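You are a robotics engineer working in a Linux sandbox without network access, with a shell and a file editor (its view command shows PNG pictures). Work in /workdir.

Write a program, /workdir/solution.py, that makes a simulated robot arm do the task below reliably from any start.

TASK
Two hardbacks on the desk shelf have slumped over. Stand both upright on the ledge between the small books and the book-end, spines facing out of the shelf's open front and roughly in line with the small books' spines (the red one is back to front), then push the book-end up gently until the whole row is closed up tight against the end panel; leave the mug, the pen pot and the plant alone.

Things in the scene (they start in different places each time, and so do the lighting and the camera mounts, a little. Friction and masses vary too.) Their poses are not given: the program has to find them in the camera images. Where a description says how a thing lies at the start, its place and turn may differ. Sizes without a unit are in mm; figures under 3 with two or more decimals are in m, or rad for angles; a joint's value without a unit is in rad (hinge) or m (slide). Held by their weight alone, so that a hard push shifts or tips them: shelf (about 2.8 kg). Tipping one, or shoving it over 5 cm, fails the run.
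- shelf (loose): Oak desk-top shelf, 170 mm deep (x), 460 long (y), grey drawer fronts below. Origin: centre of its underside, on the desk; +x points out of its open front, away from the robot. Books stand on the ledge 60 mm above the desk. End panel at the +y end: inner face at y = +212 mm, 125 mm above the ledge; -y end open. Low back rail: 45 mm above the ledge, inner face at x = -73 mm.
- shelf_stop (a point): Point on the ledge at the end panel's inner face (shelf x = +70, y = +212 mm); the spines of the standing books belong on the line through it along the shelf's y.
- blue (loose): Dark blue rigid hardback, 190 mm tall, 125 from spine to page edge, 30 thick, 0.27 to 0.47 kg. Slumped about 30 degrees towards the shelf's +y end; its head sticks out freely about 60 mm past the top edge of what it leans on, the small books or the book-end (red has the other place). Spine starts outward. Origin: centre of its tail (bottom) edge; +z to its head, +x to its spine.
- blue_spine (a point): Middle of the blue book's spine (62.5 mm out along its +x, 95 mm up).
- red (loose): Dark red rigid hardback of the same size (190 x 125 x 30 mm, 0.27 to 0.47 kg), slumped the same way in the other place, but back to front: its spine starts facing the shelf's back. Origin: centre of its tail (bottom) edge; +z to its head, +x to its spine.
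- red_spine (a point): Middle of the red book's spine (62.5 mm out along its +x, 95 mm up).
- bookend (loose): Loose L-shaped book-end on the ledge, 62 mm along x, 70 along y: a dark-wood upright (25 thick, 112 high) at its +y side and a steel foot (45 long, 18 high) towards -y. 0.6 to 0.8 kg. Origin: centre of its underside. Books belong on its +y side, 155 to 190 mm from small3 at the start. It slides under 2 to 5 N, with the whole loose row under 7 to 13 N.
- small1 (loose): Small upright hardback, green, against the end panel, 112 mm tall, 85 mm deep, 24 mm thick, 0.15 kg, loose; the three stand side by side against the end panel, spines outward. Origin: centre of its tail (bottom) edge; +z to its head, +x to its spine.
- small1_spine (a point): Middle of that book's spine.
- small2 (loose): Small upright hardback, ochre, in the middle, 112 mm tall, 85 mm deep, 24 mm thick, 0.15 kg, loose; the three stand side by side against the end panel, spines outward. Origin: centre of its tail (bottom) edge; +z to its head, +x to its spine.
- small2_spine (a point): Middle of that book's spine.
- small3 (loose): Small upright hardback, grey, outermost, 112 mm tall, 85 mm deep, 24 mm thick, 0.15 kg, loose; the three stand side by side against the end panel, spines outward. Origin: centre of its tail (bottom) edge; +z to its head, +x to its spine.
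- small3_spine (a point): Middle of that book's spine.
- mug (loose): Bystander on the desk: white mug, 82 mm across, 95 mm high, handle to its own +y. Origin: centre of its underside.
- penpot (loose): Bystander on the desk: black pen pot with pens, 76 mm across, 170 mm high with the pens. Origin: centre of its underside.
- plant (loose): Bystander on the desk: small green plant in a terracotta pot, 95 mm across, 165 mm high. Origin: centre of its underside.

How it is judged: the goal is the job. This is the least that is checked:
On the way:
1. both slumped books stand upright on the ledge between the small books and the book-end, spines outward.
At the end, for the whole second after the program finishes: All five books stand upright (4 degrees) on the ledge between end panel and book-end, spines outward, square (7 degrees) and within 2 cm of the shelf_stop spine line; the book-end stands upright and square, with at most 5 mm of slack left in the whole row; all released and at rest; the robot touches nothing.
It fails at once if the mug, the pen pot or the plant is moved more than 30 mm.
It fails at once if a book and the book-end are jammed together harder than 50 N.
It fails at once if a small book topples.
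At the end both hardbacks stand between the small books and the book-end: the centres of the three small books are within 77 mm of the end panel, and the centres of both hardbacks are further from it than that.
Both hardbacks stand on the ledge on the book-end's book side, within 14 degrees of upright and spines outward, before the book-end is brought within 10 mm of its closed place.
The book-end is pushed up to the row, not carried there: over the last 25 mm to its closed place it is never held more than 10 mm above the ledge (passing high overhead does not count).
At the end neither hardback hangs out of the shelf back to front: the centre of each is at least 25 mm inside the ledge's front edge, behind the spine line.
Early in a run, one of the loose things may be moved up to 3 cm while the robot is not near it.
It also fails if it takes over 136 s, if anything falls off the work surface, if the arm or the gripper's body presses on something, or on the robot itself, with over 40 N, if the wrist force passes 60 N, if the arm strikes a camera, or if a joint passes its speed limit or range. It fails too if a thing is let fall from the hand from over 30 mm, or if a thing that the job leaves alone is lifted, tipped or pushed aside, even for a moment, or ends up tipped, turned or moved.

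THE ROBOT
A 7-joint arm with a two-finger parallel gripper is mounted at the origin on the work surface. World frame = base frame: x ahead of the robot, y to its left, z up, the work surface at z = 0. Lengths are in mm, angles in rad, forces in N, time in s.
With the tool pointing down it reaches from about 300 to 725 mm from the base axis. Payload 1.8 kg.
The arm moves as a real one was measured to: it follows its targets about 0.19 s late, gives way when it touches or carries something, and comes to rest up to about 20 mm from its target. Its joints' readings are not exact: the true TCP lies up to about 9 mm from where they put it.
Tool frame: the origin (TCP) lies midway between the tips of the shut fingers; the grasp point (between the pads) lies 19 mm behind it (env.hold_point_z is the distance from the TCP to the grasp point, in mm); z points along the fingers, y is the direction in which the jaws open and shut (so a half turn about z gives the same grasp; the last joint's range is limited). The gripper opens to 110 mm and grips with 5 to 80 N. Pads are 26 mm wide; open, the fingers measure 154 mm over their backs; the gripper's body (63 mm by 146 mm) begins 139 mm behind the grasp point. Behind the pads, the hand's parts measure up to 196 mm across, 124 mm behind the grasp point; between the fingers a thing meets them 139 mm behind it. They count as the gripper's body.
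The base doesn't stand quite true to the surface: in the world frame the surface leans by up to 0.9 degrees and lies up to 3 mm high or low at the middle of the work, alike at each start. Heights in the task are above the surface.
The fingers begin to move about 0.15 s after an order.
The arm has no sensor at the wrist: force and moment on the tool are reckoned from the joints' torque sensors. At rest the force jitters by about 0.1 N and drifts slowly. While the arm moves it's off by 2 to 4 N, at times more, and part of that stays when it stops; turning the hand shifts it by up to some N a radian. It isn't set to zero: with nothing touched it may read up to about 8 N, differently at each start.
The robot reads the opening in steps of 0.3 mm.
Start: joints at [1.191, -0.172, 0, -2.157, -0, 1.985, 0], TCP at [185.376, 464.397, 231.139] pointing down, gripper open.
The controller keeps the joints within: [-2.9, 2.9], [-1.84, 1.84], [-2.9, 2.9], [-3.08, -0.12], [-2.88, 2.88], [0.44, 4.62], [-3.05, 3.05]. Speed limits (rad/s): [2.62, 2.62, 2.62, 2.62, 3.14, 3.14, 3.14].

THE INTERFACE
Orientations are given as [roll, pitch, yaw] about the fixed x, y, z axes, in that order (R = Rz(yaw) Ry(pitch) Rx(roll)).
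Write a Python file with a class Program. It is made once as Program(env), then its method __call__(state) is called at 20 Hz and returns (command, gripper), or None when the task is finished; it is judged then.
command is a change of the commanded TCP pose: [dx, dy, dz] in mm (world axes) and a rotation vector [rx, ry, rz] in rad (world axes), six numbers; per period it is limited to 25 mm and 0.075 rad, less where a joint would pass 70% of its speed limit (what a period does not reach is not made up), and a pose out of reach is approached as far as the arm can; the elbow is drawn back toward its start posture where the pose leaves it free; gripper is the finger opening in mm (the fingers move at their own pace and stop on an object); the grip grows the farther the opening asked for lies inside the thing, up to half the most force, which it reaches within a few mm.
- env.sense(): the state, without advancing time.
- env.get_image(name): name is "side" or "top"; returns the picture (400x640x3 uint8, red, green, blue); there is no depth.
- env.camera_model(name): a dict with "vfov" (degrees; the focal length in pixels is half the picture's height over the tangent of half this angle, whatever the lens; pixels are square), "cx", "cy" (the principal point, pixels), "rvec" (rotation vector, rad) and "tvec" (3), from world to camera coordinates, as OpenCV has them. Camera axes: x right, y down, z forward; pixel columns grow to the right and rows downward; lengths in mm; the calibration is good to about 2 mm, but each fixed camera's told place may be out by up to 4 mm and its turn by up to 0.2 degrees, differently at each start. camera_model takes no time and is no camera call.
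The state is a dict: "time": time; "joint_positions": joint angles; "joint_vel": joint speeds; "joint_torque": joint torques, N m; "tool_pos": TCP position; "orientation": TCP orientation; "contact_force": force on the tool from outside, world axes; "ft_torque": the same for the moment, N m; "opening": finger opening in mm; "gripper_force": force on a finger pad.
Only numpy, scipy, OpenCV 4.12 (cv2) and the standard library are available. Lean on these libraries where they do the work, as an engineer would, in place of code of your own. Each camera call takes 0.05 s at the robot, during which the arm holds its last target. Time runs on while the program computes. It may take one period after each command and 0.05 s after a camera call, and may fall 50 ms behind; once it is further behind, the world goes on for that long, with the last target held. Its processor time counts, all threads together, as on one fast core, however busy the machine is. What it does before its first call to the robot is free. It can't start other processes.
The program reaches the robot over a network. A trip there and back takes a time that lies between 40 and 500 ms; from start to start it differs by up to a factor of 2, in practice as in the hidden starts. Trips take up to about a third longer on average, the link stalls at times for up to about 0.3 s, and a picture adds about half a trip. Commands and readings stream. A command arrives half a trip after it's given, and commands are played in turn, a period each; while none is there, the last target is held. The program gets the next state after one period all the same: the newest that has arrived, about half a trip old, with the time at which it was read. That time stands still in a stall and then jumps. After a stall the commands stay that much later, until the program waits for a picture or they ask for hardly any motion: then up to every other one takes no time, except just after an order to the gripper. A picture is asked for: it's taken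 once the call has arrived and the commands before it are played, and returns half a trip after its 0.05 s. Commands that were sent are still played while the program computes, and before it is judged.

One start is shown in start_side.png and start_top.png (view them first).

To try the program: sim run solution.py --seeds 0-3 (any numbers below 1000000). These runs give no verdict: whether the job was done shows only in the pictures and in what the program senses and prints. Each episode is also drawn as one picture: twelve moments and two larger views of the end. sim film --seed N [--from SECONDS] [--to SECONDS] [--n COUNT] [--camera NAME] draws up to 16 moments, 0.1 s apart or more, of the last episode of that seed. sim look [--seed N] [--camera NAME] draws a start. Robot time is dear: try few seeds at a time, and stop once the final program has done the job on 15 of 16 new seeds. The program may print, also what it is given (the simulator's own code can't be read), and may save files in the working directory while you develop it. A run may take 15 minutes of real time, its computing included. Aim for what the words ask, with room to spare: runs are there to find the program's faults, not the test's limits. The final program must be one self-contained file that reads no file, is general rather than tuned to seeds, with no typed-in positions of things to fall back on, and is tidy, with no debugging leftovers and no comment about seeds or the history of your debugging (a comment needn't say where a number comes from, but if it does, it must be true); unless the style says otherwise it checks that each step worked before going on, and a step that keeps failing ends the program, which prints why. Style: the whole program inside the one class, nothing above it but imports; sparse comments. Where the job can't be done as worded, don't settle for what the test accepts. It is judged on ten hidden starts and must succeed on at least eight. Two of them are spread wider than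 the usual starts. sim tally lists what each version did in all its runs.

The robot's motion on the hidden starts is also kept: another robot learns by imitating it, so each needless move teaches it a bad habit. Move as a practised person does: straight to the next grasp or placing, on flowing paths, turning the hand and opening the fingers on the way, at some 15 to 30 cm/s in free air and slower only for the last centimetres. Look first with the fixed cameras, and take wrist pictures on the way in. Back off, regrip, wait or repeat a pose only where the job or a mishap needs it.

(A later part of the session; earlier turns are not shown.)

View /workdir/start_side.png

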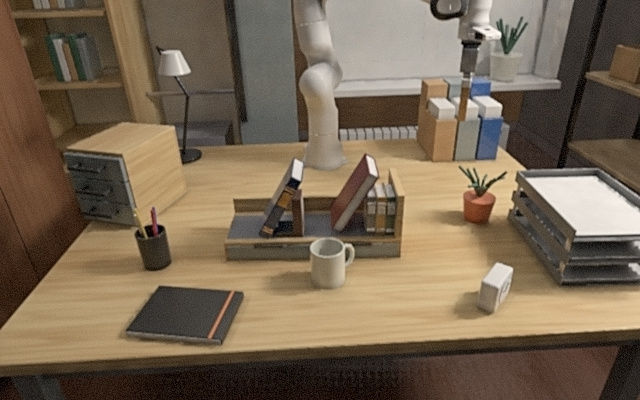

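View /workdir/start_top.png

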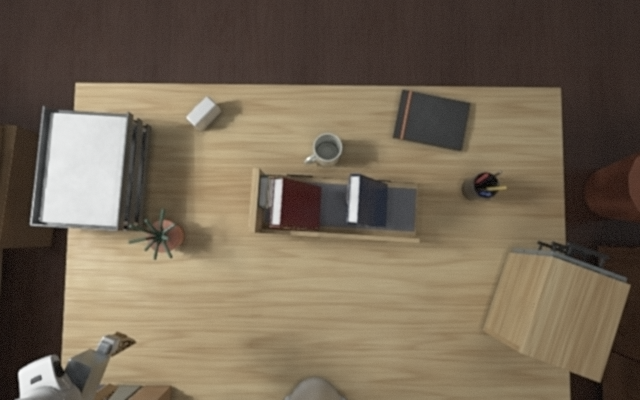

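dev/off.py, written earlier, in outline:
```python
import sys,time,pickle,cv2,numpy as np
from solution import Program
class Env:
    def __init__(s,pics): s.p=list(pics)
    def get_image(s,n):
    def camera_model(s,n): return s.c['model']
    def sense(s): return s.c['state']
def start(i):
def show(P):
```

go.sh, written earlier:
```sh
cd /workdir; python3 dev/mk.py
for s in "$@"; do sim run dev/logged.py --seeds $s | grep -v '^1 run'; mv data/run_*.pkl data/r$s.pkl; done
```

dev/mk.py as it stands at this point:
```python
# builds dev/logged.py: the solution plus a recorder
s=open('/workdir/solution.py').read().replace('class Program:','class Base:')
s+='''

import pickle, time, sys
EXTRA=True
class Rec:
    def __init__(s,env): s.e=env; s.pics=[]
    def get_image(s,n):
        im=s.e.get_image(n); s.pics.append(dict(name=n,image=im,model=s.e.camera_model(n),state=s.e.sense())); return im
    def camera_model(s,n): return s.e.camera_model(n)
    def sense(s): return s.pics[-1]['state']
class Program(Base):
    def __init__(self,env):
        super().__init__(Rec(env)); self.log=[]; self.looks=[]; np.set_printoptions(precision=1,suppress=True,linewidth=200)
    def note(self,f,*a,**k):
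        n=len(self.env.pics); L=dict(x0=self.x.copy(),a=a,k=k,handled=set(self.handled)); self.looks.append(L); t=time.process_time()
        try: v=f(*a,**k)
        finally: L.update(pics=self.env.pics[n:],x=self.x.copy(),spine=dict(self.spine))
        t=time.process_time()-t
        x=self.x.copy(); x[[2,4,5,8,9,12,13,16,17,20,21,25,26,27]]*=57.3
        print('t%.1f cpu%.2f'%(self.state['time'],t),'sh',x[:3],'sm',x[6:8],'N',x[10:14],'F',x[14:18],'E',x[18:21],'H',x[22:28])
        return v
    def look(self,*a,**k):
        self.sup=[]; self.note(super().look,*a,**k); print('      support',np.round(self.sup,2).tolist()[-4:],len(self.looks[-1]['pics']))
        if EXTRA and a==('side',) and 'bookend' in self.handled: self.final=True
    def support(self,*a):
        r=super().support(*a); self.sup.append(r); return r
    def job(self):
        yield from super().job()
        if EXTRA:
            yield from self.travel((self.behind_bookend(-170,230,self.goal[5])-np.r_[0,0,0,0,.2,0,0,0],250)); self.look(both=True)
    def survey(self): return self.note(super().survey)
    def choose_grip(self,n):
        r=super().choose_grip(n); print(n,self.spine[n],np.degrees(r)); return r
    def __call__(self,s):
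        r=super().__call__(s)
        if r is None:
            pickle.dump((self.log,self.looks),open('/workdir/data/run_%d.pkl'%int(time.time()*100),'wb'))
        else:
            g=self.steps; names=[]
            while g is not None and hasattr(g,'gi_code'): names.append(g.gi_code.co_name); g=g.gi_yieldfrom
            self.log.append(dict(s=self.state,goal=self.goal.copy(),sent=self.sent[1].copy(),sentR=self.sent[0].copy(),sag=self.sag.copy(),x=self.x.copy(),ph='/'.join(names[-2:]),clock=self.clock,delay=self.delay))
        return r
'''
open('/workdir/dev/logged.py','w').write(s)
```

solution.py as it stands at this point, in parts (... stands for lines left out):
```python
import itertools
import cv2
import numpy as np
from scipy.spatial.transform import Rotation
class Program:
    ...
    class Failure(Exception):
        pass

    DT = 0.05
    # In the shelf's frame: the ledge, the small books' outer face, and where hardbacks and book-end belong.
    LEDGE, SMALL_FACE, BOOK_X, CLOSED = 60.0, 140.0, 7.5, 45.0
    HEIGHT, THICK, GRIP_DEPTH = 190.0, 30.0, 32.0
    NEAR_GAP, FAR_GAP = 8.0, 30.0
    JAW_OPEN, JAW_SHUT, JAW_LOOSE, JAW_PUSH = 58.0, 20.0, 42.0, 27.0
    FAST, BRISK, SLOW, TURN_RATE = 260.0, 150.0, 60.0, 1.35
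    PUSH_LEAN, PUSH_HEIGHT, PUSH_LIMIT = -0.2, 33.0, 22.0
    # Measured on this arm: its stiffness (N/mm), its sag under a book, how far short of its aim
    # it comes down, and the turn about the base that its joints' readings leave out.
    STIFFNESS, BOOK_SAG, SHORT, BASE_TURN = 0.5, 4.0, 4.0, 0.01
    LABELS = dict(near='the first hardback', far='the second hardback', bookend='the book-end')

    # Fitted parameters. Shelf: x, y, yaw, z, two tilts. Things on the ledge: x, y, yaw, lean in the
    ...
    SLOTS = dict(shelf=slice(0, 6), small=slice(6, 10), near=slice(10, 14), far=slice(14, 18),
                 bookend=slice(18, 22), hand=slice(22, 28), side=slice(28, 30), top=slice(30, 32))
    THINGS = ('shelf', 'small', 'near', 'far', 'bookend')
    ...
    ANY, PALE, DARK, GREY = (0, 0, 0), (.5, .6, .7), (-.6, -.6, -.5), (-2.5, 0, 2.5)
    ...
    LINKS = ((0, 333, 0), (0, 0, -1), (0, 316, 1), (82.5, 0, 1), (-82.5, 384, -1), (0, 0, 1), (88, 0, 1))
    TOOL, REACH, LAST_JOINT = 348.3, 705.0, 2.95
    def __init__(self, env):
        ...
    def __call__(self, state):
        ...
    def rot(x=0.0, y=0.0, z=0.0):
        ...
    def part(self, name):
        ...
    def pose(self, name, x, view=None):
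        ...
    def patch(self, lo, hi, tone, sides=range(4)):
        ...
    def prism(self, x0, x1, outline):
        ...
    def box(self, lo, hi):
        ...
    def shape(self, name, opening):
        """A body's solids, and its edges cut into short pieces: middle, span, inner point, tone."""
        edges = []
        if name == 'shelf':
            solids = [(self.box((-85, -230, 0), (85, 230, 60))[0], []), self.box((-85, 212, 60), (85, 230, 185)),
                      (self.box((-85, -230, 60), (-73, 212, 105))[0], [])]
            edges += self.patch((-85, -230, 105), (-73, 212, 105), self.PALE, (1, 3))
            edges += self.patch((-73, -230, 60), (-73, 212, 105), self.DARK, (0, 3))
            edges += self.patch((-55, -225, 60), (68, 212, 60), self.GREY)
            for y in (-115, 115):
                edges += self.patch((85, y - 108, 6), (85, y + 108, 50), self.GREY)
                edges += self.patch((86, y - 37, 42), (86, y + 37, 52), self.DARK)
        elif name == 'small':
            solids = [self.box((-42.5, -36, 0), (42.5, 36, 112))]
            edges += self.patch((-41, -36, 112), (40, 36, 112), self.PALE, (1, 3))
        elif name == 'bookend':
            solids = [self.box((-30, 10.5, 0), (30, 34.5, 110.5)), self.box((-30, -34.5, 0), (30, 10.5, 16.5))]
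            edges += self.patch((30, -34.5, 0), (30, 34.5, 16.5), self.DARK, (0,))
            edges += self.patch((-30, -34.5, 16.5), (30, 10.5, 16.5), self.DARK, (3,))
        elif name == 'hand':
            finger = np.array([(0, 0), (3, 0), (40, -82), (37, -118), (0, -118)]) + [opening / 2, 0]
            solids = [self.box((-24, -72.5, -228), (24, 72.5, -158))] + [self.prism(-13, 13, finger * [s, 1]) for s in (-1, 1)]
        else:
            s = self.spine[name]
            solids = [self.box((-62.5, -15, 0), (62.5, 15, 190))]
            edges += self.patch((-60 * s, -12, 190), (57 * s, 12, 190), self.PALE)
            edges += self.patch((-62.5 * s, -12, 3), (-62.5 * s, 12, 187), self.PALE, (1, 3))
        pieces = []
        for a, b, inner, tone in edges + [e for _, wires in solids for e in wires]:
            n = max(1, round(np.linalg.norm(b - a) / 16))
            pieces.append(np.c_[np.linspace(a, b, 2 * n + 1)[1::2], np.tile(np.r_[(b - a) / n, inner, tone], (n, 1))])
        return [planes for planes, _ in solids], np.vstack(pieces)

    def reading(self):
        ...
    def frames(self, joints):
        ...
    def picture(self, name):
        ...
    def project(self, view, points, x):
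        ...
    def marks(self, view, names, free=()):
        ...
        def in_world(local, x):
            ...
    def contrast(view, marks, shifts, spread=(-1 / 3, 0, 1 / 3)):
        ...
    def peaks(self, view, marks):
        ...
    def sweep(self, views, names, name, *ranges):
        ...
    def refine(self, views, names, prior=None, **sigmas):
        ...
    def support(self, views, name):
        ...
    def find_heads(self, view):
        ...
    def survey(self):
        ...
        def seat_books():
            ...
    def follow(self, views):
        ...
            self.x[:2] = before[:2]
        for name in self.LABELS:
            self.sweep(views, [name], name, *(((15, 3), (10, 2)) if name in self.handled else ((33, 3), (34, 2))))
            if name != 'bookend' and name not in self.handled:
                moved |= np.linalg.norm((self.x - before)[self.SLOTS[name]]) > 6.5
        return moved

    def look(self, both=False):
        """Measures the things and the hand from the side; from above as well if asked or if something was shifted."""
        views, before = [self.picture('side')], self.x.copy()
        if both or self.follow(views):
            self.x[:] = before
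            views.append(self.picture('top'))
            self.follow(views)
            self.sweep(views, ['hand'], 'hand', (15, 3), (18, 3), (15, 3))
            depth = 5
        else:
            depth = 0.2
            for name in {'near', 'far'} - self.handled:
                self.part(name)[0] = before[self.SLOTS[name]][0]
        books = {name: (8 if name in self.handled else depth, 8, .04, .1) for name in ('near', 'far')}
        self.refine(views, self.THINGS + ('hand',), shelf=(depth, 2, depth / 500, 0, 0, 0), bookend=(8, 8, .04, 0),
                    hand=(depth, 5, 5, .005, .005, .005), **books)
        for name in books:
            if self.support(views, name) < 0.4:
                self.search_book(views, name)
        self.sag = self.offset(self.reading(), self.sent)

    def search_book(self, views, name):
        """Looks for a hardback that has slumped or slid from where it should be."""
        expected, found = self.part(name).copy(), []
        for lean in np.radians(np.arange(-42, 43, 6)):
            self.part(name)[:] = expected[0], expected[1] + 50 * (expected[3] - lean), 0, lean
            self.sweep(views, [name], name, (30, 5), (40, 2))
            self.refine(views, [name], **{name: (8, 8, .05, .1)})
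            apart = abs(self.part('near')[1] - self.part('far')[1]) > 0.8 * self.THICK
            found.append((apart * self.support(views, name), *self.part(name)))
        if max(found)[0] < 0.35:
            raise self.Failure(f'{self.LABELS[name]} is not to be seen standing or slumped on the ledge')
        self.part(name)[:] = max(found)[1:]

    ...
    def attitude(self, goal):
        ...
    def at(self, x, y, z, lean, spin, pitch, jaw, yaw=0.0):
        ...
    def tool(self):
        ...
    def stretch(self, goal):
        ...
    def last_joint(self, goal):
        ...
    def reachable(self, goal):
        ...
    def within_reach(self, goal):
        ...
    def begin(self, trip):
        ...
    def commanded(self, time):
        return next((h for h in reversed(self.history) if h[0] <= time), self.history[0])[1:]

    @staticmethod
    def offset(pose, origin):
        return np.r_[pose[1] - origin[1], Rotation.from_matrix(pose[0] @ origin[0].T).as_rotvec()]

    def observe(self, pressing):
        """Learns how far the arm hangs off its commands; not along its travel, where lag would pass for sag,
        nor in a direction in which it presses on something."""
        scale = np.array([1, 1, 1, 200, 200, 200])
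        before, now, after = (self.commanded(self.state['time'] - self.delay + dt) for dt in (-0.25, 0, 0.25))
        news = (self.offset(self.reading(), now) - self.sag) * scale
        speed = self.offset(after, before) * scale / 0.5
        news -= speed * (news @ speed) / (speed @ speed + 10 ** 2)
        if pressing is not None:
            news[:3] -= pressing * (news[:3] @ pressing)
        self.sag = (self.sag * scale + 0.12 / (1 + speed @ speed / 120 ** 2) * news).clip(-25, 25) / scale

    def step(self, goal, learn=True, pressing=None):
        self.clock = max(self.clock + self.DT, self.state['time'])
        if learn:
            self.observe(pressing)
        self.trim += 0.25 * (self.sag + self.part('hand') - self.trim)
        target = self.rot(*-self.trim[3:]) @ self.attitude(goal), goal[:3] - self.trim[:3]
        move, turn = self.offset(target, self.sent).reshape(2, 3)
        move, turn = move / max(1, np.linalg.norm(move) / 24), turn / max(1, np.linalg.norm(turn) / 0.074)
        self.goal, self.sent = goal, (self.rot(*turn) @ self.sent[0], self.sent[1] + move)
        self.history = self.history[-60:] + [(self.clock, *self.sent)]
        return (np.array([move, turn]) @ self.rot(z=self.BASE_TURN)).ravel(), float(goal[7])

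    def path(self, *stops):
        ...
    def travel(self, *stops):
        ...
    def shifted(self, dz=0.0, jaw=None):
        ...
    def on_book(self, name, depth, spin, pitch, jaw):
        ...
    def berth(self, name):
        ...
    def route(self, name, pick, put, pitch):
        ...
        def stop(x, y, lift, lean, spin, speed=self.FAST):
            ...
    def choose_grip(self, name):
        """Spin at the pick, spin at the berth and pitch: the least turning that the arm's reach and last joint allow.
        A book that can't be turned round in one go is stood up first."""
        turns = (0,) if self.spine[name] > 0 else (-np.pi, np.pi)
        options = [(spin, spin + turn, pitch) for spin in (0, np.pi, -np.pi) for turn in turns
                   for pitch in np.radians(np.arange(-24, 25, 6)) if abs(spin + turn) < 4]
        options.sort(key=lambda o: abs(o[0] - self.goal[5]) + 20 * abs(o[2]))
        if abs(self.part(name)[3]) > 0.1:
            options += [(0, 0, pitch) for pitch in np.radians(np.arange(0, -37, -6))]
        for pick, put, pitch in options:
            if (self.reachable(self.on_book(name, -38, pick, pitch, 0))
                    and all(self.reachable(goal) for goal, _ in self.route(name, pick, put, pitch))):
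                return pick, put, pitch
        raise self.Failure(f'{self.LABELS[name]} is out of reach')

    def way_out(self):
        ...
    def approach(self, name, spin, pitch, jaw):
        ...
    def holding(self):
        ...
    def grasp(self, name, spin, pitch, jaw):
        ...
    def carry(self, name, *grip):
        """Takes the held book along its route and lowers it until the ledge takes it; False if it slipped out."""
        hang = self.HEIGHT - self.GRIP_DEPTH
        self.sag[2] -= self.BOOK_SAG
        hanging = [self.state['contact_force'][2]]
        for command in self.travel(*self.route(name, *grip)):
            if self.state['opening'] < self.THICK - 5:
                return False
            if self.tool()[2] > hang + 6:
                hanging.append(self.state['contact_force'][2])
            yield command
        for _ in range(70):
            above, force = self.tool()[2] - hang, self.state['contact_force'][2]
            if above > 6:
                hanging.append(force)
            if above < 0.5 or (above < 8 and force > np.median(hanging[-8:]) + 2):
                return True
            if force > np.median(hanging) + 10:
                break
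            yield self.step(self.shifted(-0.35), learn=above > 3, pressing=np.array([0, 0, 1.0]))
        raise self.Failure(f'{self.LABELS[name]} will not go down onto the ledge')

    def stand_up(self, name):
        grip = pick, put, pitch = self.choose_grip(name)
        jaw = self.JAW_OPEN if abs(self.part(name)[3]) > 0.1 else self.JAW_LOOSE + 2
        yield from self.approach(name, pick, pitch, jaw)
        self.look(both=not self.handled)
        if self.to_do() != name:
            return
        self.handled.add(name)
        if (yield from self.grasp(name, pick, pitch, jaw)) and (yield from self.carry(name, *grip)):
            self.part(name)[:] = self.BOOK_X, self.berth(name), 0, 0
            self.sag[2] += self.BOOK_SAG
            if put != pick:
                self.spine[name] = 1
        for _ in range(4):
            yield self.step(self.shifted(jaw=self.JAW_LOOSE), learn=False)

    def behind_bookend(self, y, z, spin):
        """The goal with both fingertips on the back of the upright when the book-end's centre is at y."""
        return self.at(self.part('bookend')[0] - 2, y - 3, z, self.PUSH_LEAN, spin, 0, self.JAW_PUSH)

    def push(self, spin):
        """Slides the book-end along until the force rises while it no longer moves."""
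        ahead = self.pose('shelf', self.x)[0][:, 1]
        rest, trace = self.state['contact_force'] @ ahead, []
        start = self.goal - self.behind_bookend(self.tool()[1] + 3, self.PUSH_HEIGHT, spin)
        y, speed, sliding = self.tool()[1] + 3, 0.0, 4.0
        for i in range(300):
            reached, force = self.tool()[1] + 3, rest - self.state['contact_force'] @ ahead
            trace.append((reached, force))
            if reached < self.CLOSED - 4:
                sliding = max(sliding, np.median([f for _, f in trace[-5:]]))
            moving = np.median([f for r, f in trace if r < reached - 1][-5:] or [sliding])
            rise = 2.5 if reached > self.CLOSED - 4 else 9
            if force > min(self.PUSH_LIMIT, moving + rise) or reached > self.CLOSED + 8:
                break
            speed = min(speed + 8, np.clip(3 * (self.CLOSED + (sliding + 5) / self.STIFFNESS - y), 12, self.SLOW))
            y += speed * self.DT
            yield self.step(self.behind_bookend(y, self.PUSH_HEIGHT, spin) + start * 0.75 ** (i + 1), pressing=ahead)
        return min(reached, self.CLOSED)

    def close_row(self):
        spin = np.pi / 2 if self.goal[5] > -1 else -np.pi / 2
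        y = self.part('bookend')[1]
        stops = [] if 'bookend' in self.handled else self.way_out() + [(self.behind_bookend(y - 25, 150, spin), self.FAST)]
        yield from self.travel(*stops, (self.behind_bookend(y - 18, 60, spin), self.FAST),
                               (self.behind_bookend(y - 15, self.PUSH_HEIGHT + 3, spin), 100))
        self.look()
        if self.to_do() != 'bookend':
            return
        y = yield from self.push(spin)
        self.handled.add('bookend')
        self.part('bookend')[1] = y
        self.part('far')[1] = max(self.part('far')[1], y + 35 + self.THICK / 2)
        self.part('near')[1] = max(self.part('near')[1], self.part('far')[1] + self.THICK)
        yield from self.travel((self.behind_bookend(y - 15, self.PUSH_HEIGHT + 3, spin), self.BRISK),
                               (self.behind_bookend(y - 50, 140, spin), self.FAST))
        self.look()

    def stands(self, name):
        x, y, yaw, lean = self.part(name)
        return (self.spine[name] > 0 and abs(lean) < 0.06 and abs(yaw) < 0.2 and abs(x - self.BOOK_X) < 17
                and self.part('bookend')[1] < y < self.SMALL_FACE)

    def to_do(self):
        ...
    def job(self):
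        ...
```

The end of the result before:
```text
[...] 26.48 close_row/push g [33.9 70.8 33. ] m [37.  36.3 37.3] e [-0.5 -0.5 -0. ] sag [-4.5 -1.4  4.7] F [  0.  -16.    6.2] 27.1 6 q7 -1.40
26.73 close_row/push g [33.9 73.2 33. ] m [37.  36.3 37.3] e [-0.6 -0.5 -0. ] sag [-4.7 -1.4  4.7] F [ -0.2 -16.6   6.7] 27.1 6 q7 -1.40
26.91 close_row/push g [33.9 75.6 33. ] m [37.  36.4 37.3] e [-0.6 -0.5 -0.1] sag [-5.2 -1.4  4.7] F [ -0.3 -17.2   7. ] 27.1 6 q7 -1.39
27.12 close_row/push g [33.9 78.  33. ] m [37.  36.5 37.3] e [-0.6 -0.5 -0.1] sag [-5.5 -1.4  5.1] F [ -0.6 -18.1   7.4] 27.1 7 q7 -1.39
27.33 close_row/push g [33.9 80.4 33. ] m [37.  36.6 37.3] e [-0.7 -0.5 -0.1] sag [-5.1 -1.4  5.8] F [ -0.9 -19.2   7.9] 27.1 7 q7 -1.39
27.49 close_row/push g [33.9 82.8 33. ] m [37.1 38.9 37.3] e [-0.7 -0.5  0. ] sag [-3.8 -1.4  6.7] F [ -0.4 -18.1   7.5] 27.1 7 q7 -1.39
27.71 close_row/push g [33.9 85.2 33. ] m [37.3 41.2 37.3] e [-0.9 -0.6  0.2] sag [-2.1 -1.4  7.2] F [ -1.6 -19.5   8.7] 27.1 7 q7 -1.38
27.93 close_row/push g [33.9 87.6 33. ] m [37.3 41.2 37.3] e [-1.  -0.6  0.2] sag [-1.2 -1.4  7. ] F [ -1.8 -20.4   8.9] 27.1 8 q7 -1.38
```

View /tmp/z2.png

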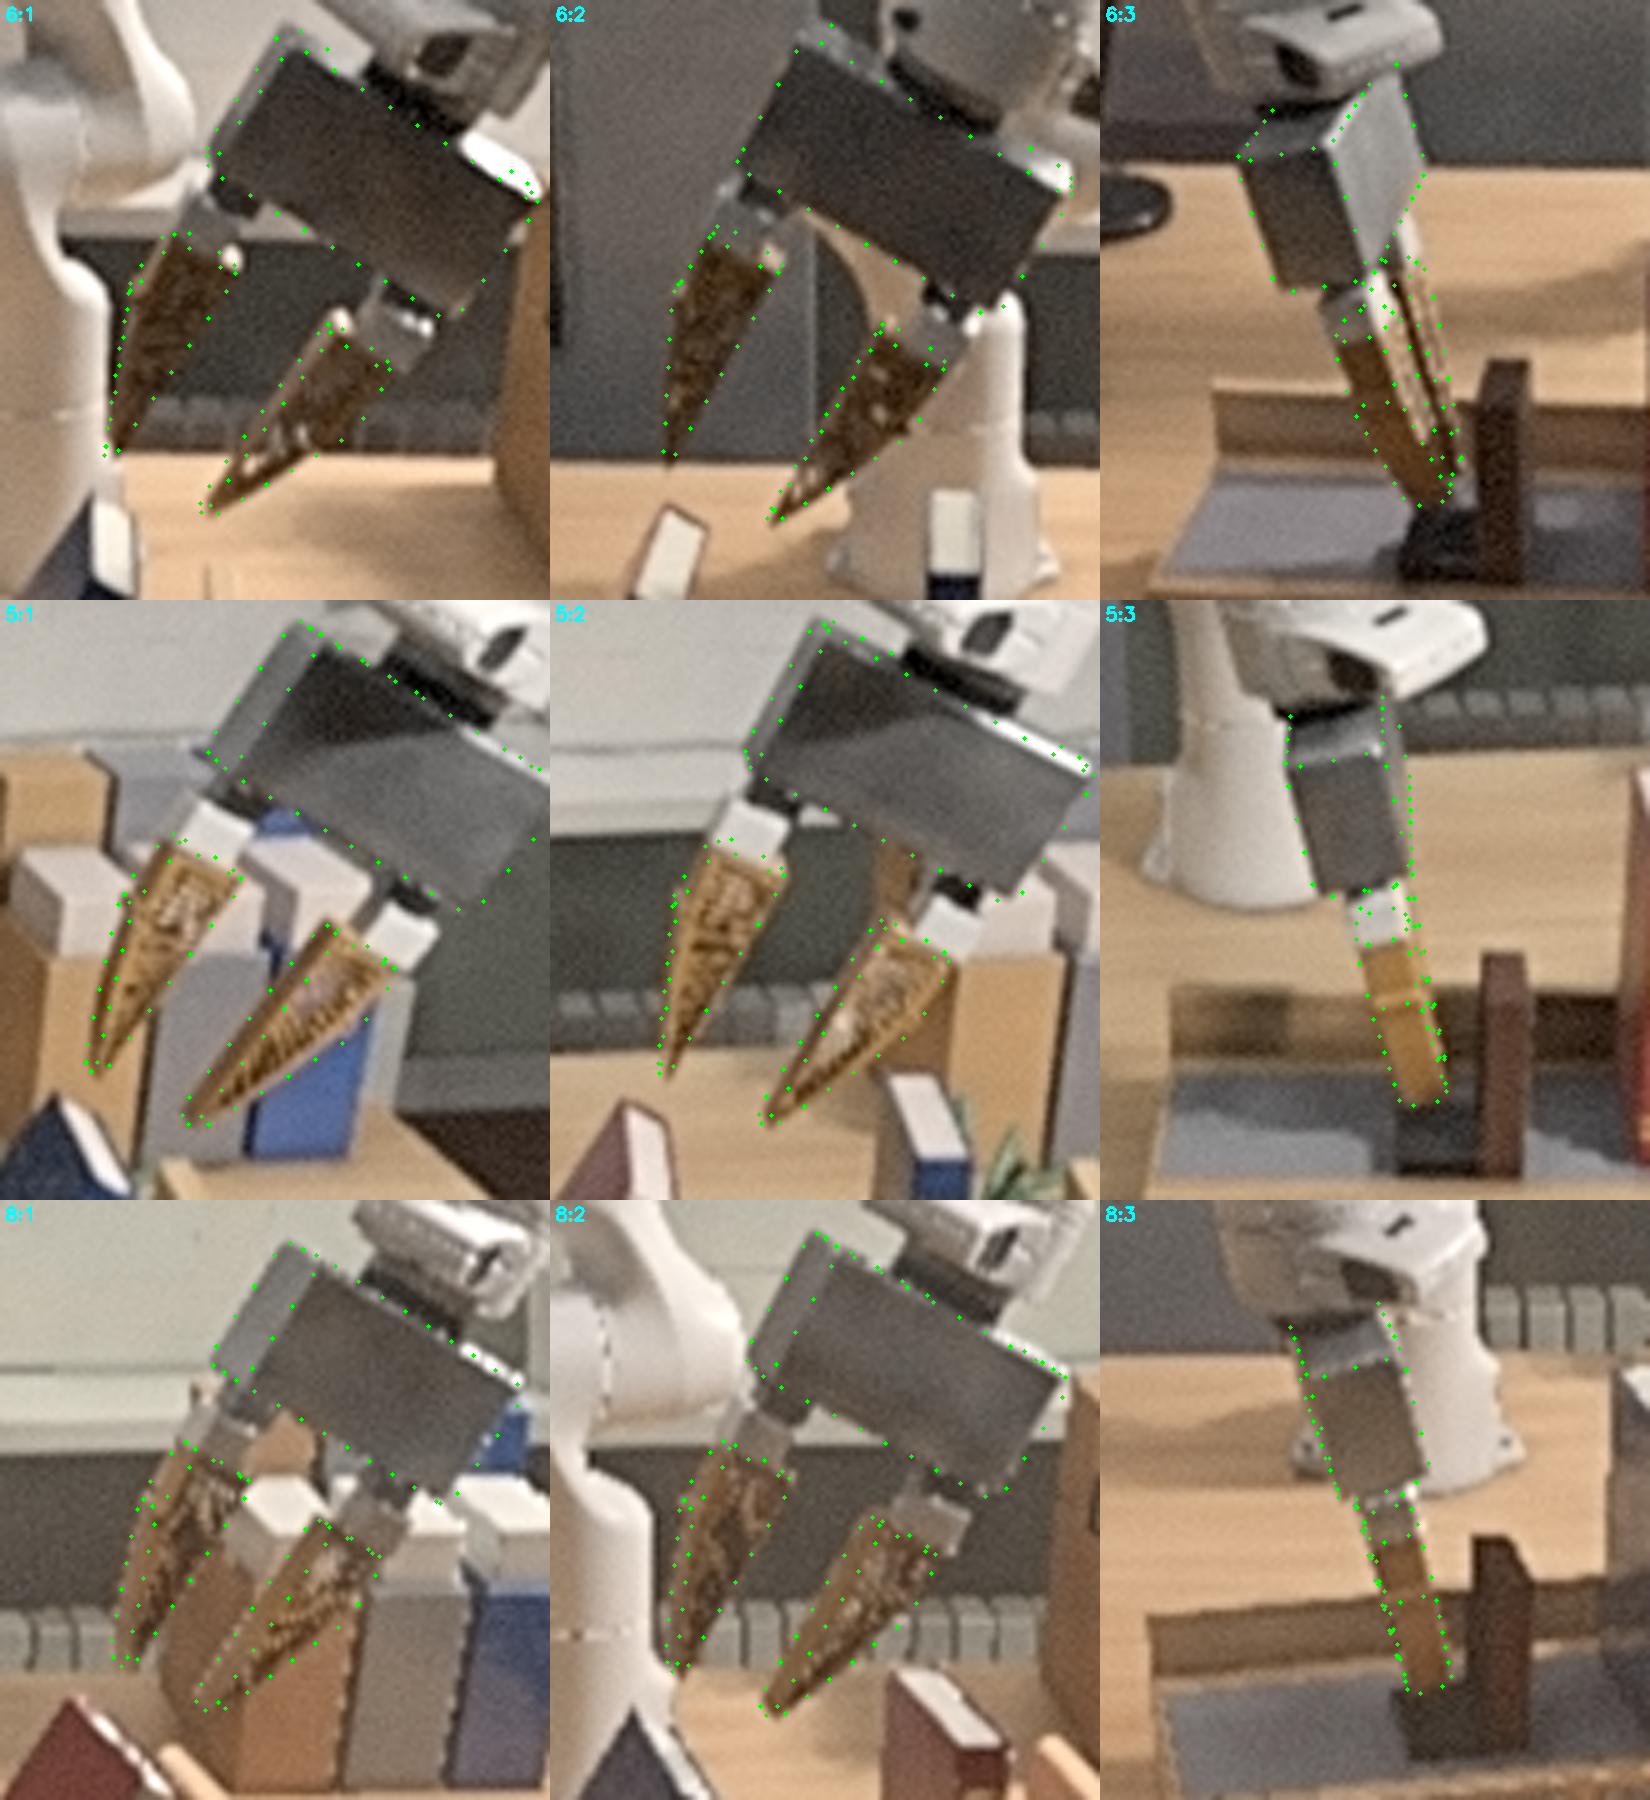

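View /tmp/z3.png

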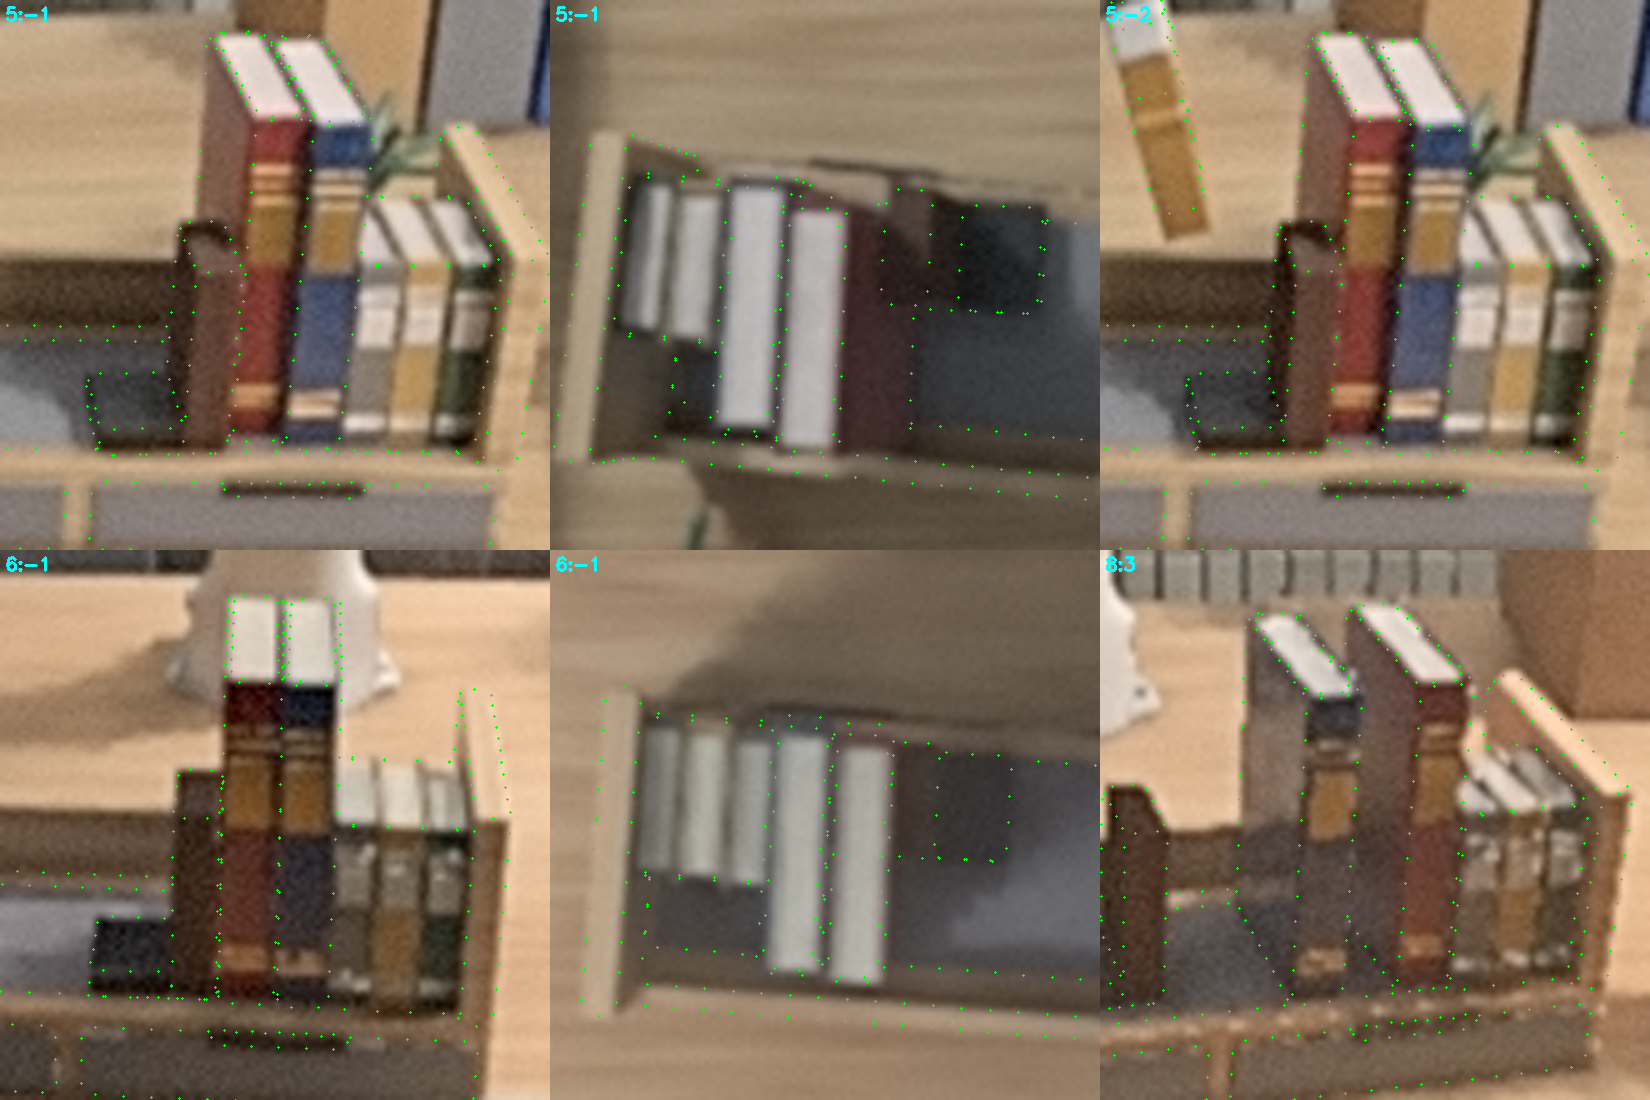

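```bash
cd /workdir; cat > /tmp/hd.py <<'E'
import sys; sys.path.insert(0,'/workdir/dev')
from off import *
from multiprocessing import Pool
D=dict(top=229,bot=158,hl=72.5,hw=24,amb=117,tip=3,wide=40,knee=82,base=37,fw=13,inn=0)
class Q(Program):
    def shape(self,name,opening):
        if name!='hand':
            c=self.__dict__.setdefault('c',{})
            if name not in c: c[name]=super().shape(name,opening)
            return c[name]
        d=self.d; finger=np.array([(0,0),(d['tip'],0),(d['wide'],-d['knee']),(d['base'],-d['amb']),(d['inn'],-d['amb'])])+[opening/2,0]
        solids=[self.box((-d['hw'],-d['hl'],-d['top']),(d['hw'],d['hl'],-d['bot']))]+[self.prism(-d['fw'],d['fw'],finger*[s,1]) for s in(-1,1)]
        pieces=[]
        for a,b,inner,tone in [e for _,w in solids for e in w]:
            n=max(1,round(np.linalg.norm(b-a)/16)); pieces.append(np.c_[np.linspace(a,b,2*n+1)[1::2],np.tile(np.r_[(b-a)/n,inner,tone],(n,1))])
        return [p for p,_ in solids],np.vstack(pieces)
L=[]
for s in (0,1,3,5,6,8):
    for k,l in enumerate(pickle.load(open(f'/workdir/data/r{s}.pkl','rb'))[1][1:-1]):
        P=Q(Env(l['pics'])); P.x=l['x'].copy(); P.spine=l['spine']; P.BASE_TURN=0 if s in(0,1,3) else .01; L.append((s,k,P,[P.picture(p['name']) for p in l['pics']],P.x.copy()))
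def ev(d,pr=False):
    t=0;n=0
    for s,k,P,v,x in L:
        P.d=d; P.x=x.copy()
        for w in v: w['shapes'].pop('hand',None)
        P.refine(v,['hand'],hand=(5 if len(v)>1 else .2,5,5,.005,.005,.005))
        for w in v:
            m=P.marks(w,['hand']); c=P.contrast(w,m,np.zeros((1,1,2)))[:,0]; t+=m['weight']@(c/(c+.1)); n+=m['weight'].sum()
        if pr: print(s,k,x[22:25],P.x[22:25])
    return t/n
if __name__=='__main__':
    cv2.setNumThreads(0)
    with Pool(4) as p:
        for it in range(2):
            for k in D:
                if k=='bot': continue
                c=[dict(D,**{k:D[k]+e}) for e in((-3,-1.5,0,1.5,3) if it==0 else(-1,0,1)) if k!='tip' or D[k]+e>.4]; r=p.map(ev,c); D=c[int(np.argmax(r))]; print(k,D[k],np.round(np.array(r)*100,1))
    print(D); ev(D,True)
E
OMP_NUM_THREADS=1 python3 /tmp/hd.py
```

```text
top 227.5 [58.7 58.8 58.4 58.3 57.8]
hl 71.0 [58.6 58.8 58.8 58.4 58.1]
hw 24 [58.  58.8 58.8 58.4 57.2]
amb 114 [58.9 58.8 58.8 58.8 58.7]
tip 1.5 [58.9 58.9 58.7 58.5]
wide 38.5 [58.8 59.  58.9 58.7 58.4]
knee 82 [58.8 59.  59.  58.8 58.8]
base 37 [58.8 58.9 59.  58.9 58.5]
fw 11.5 [57.8 59.1 59.  58.1 56.7]
inn 0 [58.7 59.  59.1 59.1 59. ]
top 226.5 [59.2 59.1 58.9]
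hl 71.0 [59.  59.2 59.2]
hw 24 [59.2 59.2 58.9]
amb 115 [59.1 59.2 59.2]
tip 2.5 [59.1 59.2 59.4]
wide 39.5 [59.2 59.4 59.4]
knee 81 [59.4 59.4 59.3]
base 37 [59.4 59.4 59.4]
fw 11.5 [58.6 59.4 59. ]
inn 0 [59.3 59.4 59.3]
{'top': 226.5, 'bot': 158, 'hl': 71.0, 'hw': 24, 'amb': 115, 'tip': 2.5, 'wide': 39.5, 'knee': 81, 'base': 37, 'fw': 11.5, 'inn': 0}
0 0 [-4.7  7.3 -0.8] [-5.7  8.2 -1.5]
0 1 [-1.5  6.4 -1. ] [-0.4  6.9  1.6]
0 2 [-0.4  6.6  1.9] [0.3 4.7 4.2]
0 3 [-1.   7.2  0.8] [-0.2  6.5  2.1]
0 4 [-1.   4.4  1.6] [-1.   5.   2.3]
0 5 [-1.   5.5 -3.4] [-1.   6.7 -4.7]
0 6 [-1.   6.8  1.4] [-1.   5.9  3.4]
0 7 [-1.   5.6 -2.8] [-1.   6.8 -6.3]
1 0 [-10.8   9.4  -1.6] [-11.1  10.3   0.8]
1 1 [-8.   9.5 -2.1] [-7.3  9.5  0.8]
1 2 [-8.  10.4 -1.4] [-8.   9.4 -1.2]
1 3 [-8.   9.9 -2.4] [-8.  10.  -8.6]
3 0 [-6.4  7.  -1.8] [-5.5  6.2 -0.9]
3 1 [-4.9  7.2 -1.2] [-3.7  7.  -0.6]
3 2 [-4.9  6.3 -0.2] [-4.9  6.6  1.1]
3 3 [-4.9  3.7 -2.2] [-4.9  4.2 -2.1]
5 0 [-2.7 -2.5  1.8] [-3.3 -2.1  3.9]
5 1 [-2.7  1.   3.1] [-2.7  1.8  4.3]
5 2 [-2.7 -2.3  1.8] [-2.7 -2.2  2.7]
5 3 [-2.7 -2.6  3.9] [-2.7 -3.2  5.9]
6 0 [-5.6  1.1 -0.3] [-5.3  1.3  0.7]
6 1 [-5.6  5.9  3.6] [-5.6  6.2  4.6]
6 2 [-5.6  0.9  0.9] [-5.6  0.9  2. ]
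6 3 [-5.6 -0.7  0. ] [-5.6  0.9 -4.2]
8 0 [-2.3 -0.7  2.7] [-2.8 -0.7  3.4]
8 1 [-2.3  2.3  4.2] [-2.3  2.7  4.7]
8 2 [-2.3 -1.3  3.1] [-2.3 -2.   3.2]
8 3 [-2.3 -3.1  1.5] [-2.3 -0.8 -5.3]
```

```bash
cd /workdir; python3 - <<'E'
s=open('solution.py').read()
def rep(a,b,n=1):
    global s
    assert s.count(a)>=1,a
    s=s.replace(a,b)
def between(a,b,new):
    global s
    i=s.index(a); j=s.index(b,i); s=s[:i]+new+s[j:]
rep("[(0, 0), (3, 0), (40, -82), (37, -118), (0, -118)]","[(0, 0), (2.5, 0), (39.5, -81), (37, -115), (0, -115)]")
rep("self.box((-24, -72.5, -228), (24, 72.5, -158))] + [self.prism(-13, 13,","self.box((-24, -71.5, -227), (24, 71.5, -158))] + [self.prism(-12, 12,")
between("    def look(self","    def search_book",'''    def look(self, first=False):
        """Measures the things from the side, and from above too if something was shifted.
        The first look uses both cameras and also measures where the hand really is."""
        views, before = [self.picture(name) for name in (('top', 'side') if first else ('side',))], self.x.copy()
        if self.follow(views) and not first:
            self.x[:] = before
            views.append(self.picture('top'))
            self.follow(views)
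        depth = 5 if len(views) > 1 else 0.2
        if len(views) == 1:
            for name in {'near', 'far'} - self.handled:
                self.part(name)[0] = before[self.SLOTS[name]][0]
        books = {name: (8 if name in self.handled else depth, 8, .04, .1) for name in ('near', 'far')}
        self.refine(views, self.THINGS, shelf=(depth, 2, depth / 500, 0, 0, 0), bookend=(8, 8, .04, 0), **books)
        for name in books:
            if self.support(views, name) < 0.4:
                self.search_book(views, name)
        if first:
            self.part('hand')[:] = 0
            self.sweep(views, ['hand'], 'hand', (18, 3), (18, 3), (15, 3))
            self.refine(views, ['hand'], hand=(5, 5, 5, .005, .005, .005))
            if self.support(views, 'hand') < 0.25:
                raise self.Failure('the hand is not to be seen where its joints put it')
        self.sag = self.offset(self.reading(), self.sent)

''')
rep("self.look(both=not self.handled)","self.look(first=not self.handled)")
rep("NEAR_GAP, FAR_GAP = 8.0, 30.0","NEAR_GAP, FAR_GAP = 10.0, 30.0")
rep("abs(o[0] - self.goal[5]) + 20 * abs(o[2]))","abs(o[0] - self.goal[5]) + 0.6 * abs(o[1]) + 20 * abs(o[2]))")
rep("PUSH_LEAN, PUSH_HEIGHT, PUSH_LIMIT = -0.2, 33.0, 22.0","PUSH_X, PUSH_HEIGHT, PUSH_LEAN, PUSH_LIMIT = 16.0, 33.0, -0.2, 22.0")
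between("    def push(self","    def close_row",'''    def push(self, spin):
        """Slides the book-end along, steering it towards the hardbacks' middle, until the force rises
        while it no longer moves. Returns how far it got."""
        ahead = self.pose('shelf', self.x)[0][:, 1]
        rest, trace = self.state['contact_force'] @ ahead, []
        x, contact = self.part('bookend')[:2]
        y, speed, sliding = self.tool()[1] + 3, 0.0, 4.0
        start = self.goal - self.behind_bookend(x, y, self.PUSH_HEIGHT, spin)
        for i in range(300):
            reached, force = self.tool()[1] + 3, rest - self.state['contact_force'] @ ahead
            trace.append((reached, force))
            if reached < self.CLOSED - 4:
                sliding = max(sliding, np.median([f for _, f in trace[-5:]]))
            moving = np.median([f for r, f in trace if r < reached - 1][-5:] or [sliding])
            rise = 2.5 if reached > self.CLOSED - 4 else 9
            if force > min(self.PUSH_LIMIT, moving + rise) or reached > self.CLOSED + 8:
                break
            speed = min(speed + 8, np.clip(3 * (self.CLOSED + (sliding + 5) / self.STIFFNESS - y), 12, self.SLOW))
            y += speed * self.DT
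            if contact + 10 < y < self.CLOSED:
                x += np.clip(self.PUSH_X - x, *np.array([-0.28, 0.28]) * speed * self.DT)
            yield self.step(self.behind_bookend(x, y, self.PUSH_HEIGHT, spin) + start * 0.75 ** (i + 1), learn=False)
        return x, min(reached, self.CLOSED)

''')
between("    def behind_bookend","    def push(self",'''    def behind_bookend(self, x, y, z, spin):
        """The goal with both fingertips on the back of the upright when the book-end's centre is at x, y."""
        return self.at(x, y - 3, z, self.PUSH_LEAN, spin, 0, self.JAW_PUSH)

''')
between("        y = self.part('bookend')[1]\n        stops","    def stands(",'''        x, y = self.part('bookend')[:2]
        stops = [] if 'bookend' in self.handled else self.way_out() + [(self.behind_bookend(x, y - 25, 150, spin), self.FAST)]
        yield from self.travel(*stops, (self.behind_bookend(x, y - 18, 60, spin), self.FAST),
                               (self.behind_bookend(x, y - 15, self.PUSH_HEIGHT + 2, spin), 100))
        self.look()
        if self.to_do() != 'bookend':
            return
        x, y = self.part('bookend')[:2] = yield from self.push(spin)
        self.handled.add('bookend')
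        self.part('far')[1] = max(self.part('far')[1], y + 35 + self.THICK / 2)
        self.part('near')[1] = max(self.part('near')[1], self.part('far')[1] + self.THICK)
        yield from self.travel((self.behind_bookend(x, y - 15, self.PUSH_HEIGHT + 3, spin), self.BRISK),
                               (self.behind_bookend(x, y - 50, 140, spin), self.FAST))
        self.look()

''')
between("    def observe(self","        scale =",'''    def observe(self):
        """Learns how far the arm hangs off its commands; not along its travel, where lag would pass for sag."""
''')
rep("""        if pressing is not None:
            news[:3] -= pressing * (news[:3] @ pressing)
""","")
rep(", learn=True, pressing=None):",", learn=True):"); rep("self.observe(pressing)","self.observe()"); rep(", pressing=np.array([0, 0, 1.0]))",")")
open('solution.py','w').write(s)
s=open('dev/mk.py').read()
rep("self.behind_bookend(-170","self.behind_bookend(20,-170"); rep("self.look(both=True)","self.look(first=True)")
open('dev/mk.py','w').write(s)
E
bash dev/go.sh 5 19 12 15 | grep -v support | cut -c1-200
```

```text
seed 5: ran (33.37 s, 0.42 s of it while the program computed)
  peaks (forces smoothed over 0.04 s; joint_speed as a share of its limit): {'wrist_N': 14.35, 'joint_speed': 0.45}
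  printed:
    t1.2 cpu0.35 sh [506.5 145.4  -6.3] sm [ 24.1 176. ] N [ 1.  60.1  0.6 30.3] F [  10.8 -127.4   -1.    30. ] E [ 35.3 -58.9  -0.5] H [0. 0. 0. 0. 0. 0.]
    near 1 [0. 0. 0.]
    t4.8 cpu0.20 sh [506.5 145.4  -6.2] sm [ 24.1 176. ] N [ 1.3 58.4  1.  31.1] F [  10.5 -127.6   -1.1   30. ] E [ 35.3 -59.   -0.7] H [-5.9  0.5 -0.7  0.   0.  -0. ]
    far -1 [  0. 180.   0.]
    t11.9 cpu0.06 sh [506.5 145.1  -6.2] sm [ 24.1 176. ] N [  4.7 112.6  -1.   -0.7] F [  10.5 -127.5   -1.5   30.1] E [ 35.3 -59.2  -0.7] H [-5.9  0.5 -0.7  0.   0.  -0. ]
    t22.9 cpu0.06 sh [506.4 145.1  -6.2] sm [ 24.1 176. ] N [  5.2 111.6  -1.3  -0.3] F [ 2.6 52.8  0.2 -0.6] E [ 34.9 -55.2  -2. ] H [-5.9  0.5 -0.7  0.   0.  -0. ]
    t29.1 cpu0.09 sh [506.4 145.4  -6.2] sm [ 24.1 176. ] N [  6.  126.4  -0.1  -0.9] F [-3.4 94.3  2.1 -0.1] E [19.5 48.9 -3.4] H [-5.9  0.5 -0.7  0.   0.  -0. ]
    Done: both hardbacks stand and the row is closed.
    t31.7 cpu0.17 sh [506.6 145.5  -6.3] sm [ 24.1 176. ] N [  1.8 125.6   0.7  -0.6] F [-3.3 93.9  2.4 -0.1] E [22.7 45.1  0.3] H [-2.5 -0.6  3.3  0.  -0.  -0. ]
seed 5 drawn, picture: /workdir/pics/film_31_5.png
seed 19: ran (34.91 s, 0.45 s of it while the program computed)
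  peaks (forces smoothed over 0.04 s; joint_speed as a share of its limit): {'wrist_N': 9.0, 'joint_speed': 0.55}
  printed:
    t1.2 cpu0.48 sh [565.4  37.3 -12.6] sm [ 29.1 175.6] N [ 8.  60.4 -0.7 30.1] F [  15.9 -131.5   -0.2   30.1] E [ 31.6 -63.3  -0.4] H [0. 0. 0. 0. 0. 0.]
    near -1 [180.   0.   6.]
    t5.5 cpu0.19 sh [565.3  37.4 -12.5] sm [ 29.1 175.6] N [ 9.  59.9 -1.2 30.6] F [  14.5 -131.9   -0.2   30.3] E [ 30.9 -63.5  -0.6] H [-1.2  1.  -1.   0.1  0.1 -0.1]
    far 1 [0. 0. 0.]
    t15.7 cpu0.08 sh [565.3  37.7 -12.5] sm [ 29.1 175.6] N [  6.7 124.   -0.5   0.1] F [  14.5 -132.    -0.3   30.2] E [ 31.4 -63.3  -1.1] H [-1.2  1.  -1.   0.1  0.1 -0.1]
    t25.2 cpu0.08 sh [565.3  37.5 -12.5] sm [ 29.1 175.6] N [  6.6 124.6  -0.6   0. ] F [ 8.2 59.4  2.  -0.9] E [ 32.5 -63.   -0. ] H [-1.2  1.  -1.   0.1  0.1 -0.1]
    t30.6 cpu0.08 sh [565.2  37.9 -12.5] sm [ 29.1 175.6] N [  6.3 126.1  -0.7  -0.6] F [ 2.5 93.8  0.6  0.4] E [18.4 44.7 -0.1] H [-1.2  1.  -1.   0.1  0.1 -0.1]
    Done: both hardbacks stand and the row is closed.
    t33.3 cpu0.20 sh [565.5  37.7 -12.5] sm [ 29.1 175.6] N [  6.8 125.2   0.1  -0.6] F [ 2.4 93.4  0.6  0.6] E [16.9 44.6 -0.1] H [-1.9 -0.5  3.5  0.1  0.   0. ]
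seed 19 drawn, picture: /workdir/pics/film_32_19.png
seed 12: ran (33.01 s, 0.47 s of it while the program computed)
  peaks (forces smoothed over 0.04 s; joint_speed as a share of its limit): {'wrist_N': 13.99, 'joint_speed': 0.54}
  printed:
    t0.7 cpu0.29 sh [576.9 -40.8  -9.2] sm [ 25.3 175.6] N [-0.1 60.8 -0.3 29.9] F [  -2.5 -139.8   -0.    30.4] E [ 20.5 -71.4  -0.3] H [0. 0. 0. 0. 0. 0.]
    near 1 [0. 0. 0.]
    t4.5 cpu0.28 sh [576.8 -40.6  -9.2] sm [ 25.3 175.6] N [-0.2 60.5 -0.1 30.1] F [  -2.3 -140.2   -0.1   30.4] E [ 20.6 -71.6  -0.4] H [-3.3  1.6  1.   0.2 -0.   0. ]
    far -1 [180.   0.   0.]
    t12.7 cpu0.09 sh [576.8 -40.5  -9.2] sm [ 25.3 175.6] N [  2.8 113.    1.4  -0.5] F [  -2.3 -140.5   -0.3   30.5] E [ 20.5 -71.5  -0.5] H [-3.3  1.6  1.   0.2 -0.   0. ]
    t23.3 cpu0.07 sh [576.8 -40.4  -9.2] sm [ 25.3 175.6] N [  4.6 113.    0.9  -0.3] F [ 2.4 57.4  0.7 -0.4] E [ 20.5 -71.5  -0.9] H [-3.3  1.6  1.   0.2 -0.   0. ]
    t29.4 cpu0.09 sh [576.8 -39.9  -9.2] sm [ 25.3 175.6] N [  3.1 122.3   1.3  -0.1] F [ 3.5 93.8  0.4  0.1] E [25.5 43.8  0.3] H [-3.3  1.6  1.   0.2 -0.   0. ]
    Done: both hardbacks stand and the row is closed.
    t31.4 cpu0.23 sh [577.1 -39.9  -9.3] sm [ 25.3 175.6] N [  4.  122.5   1.1   0.2] F [ 3.6 93.2  0.8  0.1] E [26.2 43.3  1. ] H [-7.2 -3.8  3.9  0.1  0.  -0. ]
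seed 12 drawn, picture: /workdir/pics/film_33_12.png
seed 15: ran (35.44 s, 0.7 s of it while the program computed)
  peaks (forces smoothed over 0.04 s; joint_speed as a share of its limit): {'wrist_N': 11.57, 'joint_speed': 0.56}
  printed:
    t1.1 cpu0.27 sh [457.7 -16.8 -13.1] sm [ 27.5 175.8] N [ 7.1 58.2 -0.3 30.8] F [  22.3 -149.8    0.3   30.2] E [ 35.2 -81.1  -0.3] H [0. 0. 0. 0. 0. 0.]
    near -1 [180.   0.   0.]
    t5.0 cpu0.20 sh [457.6 -16.8 -13. ] sm [ 27.5 175.8] N [ 6.7 58.9 -1.  30.7] F [  22.  -150.    -0.1   30.3] E [ 34.8 -81.1  -0.4] H [-2.6  3.7  1.2  0.2  0.  -0. ]
    far 1 [0. 0. 0.]
    t15.2 cpu0.12 sh [457.6 -16.9 -13. ] sm [ 27.5 175.8] N [  2.7 117.4  -1.3  -0. ] F [  22.  -150.     0.1   30.3] E [ 35.4 -81.   -0.4] H [-2.6  3.7  1.2  0.2  0.  -0. ]
    t24.8 cpu0.07 sh [457.6 -16.8 -13. ] sm [ 27.5 175.8] N [  2.4 118.3  -1.9  -0.6] F [ 9.9 54.5  0.4  0.3] E [ 35.  -81.3  -0.6] H [-2.6  3.7  1.2  0.2  0.  -0. ]
    t31.1 cpu0.07 sh [457.5 -16.8 -13. ] sm [ 27.5 175.8] N [  1.5 122.9   1.6  -0.6] F [ 9.  94.1 -0.1  0.3] E [19.3 44.1 -0.4] H [-2.6  3.7  1.2  0.2  0.  -0. ]
    Done: both hardbacks stand and the row is closed.
    t33.7 cpu0.21 sh [457.7 -16.7 -13. ] sm [ 27.5 175.8] N [  0.9 122.3   2.2  -0.4] F [12.3 94.4 -0.5  0.2] E [19.6 43.6 -0.4] H [-5.2  3.9  2.4  0.1 -0.  -0. ]
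seed 15 drawn, picture: /workdir/pics/film_34_15.png
```

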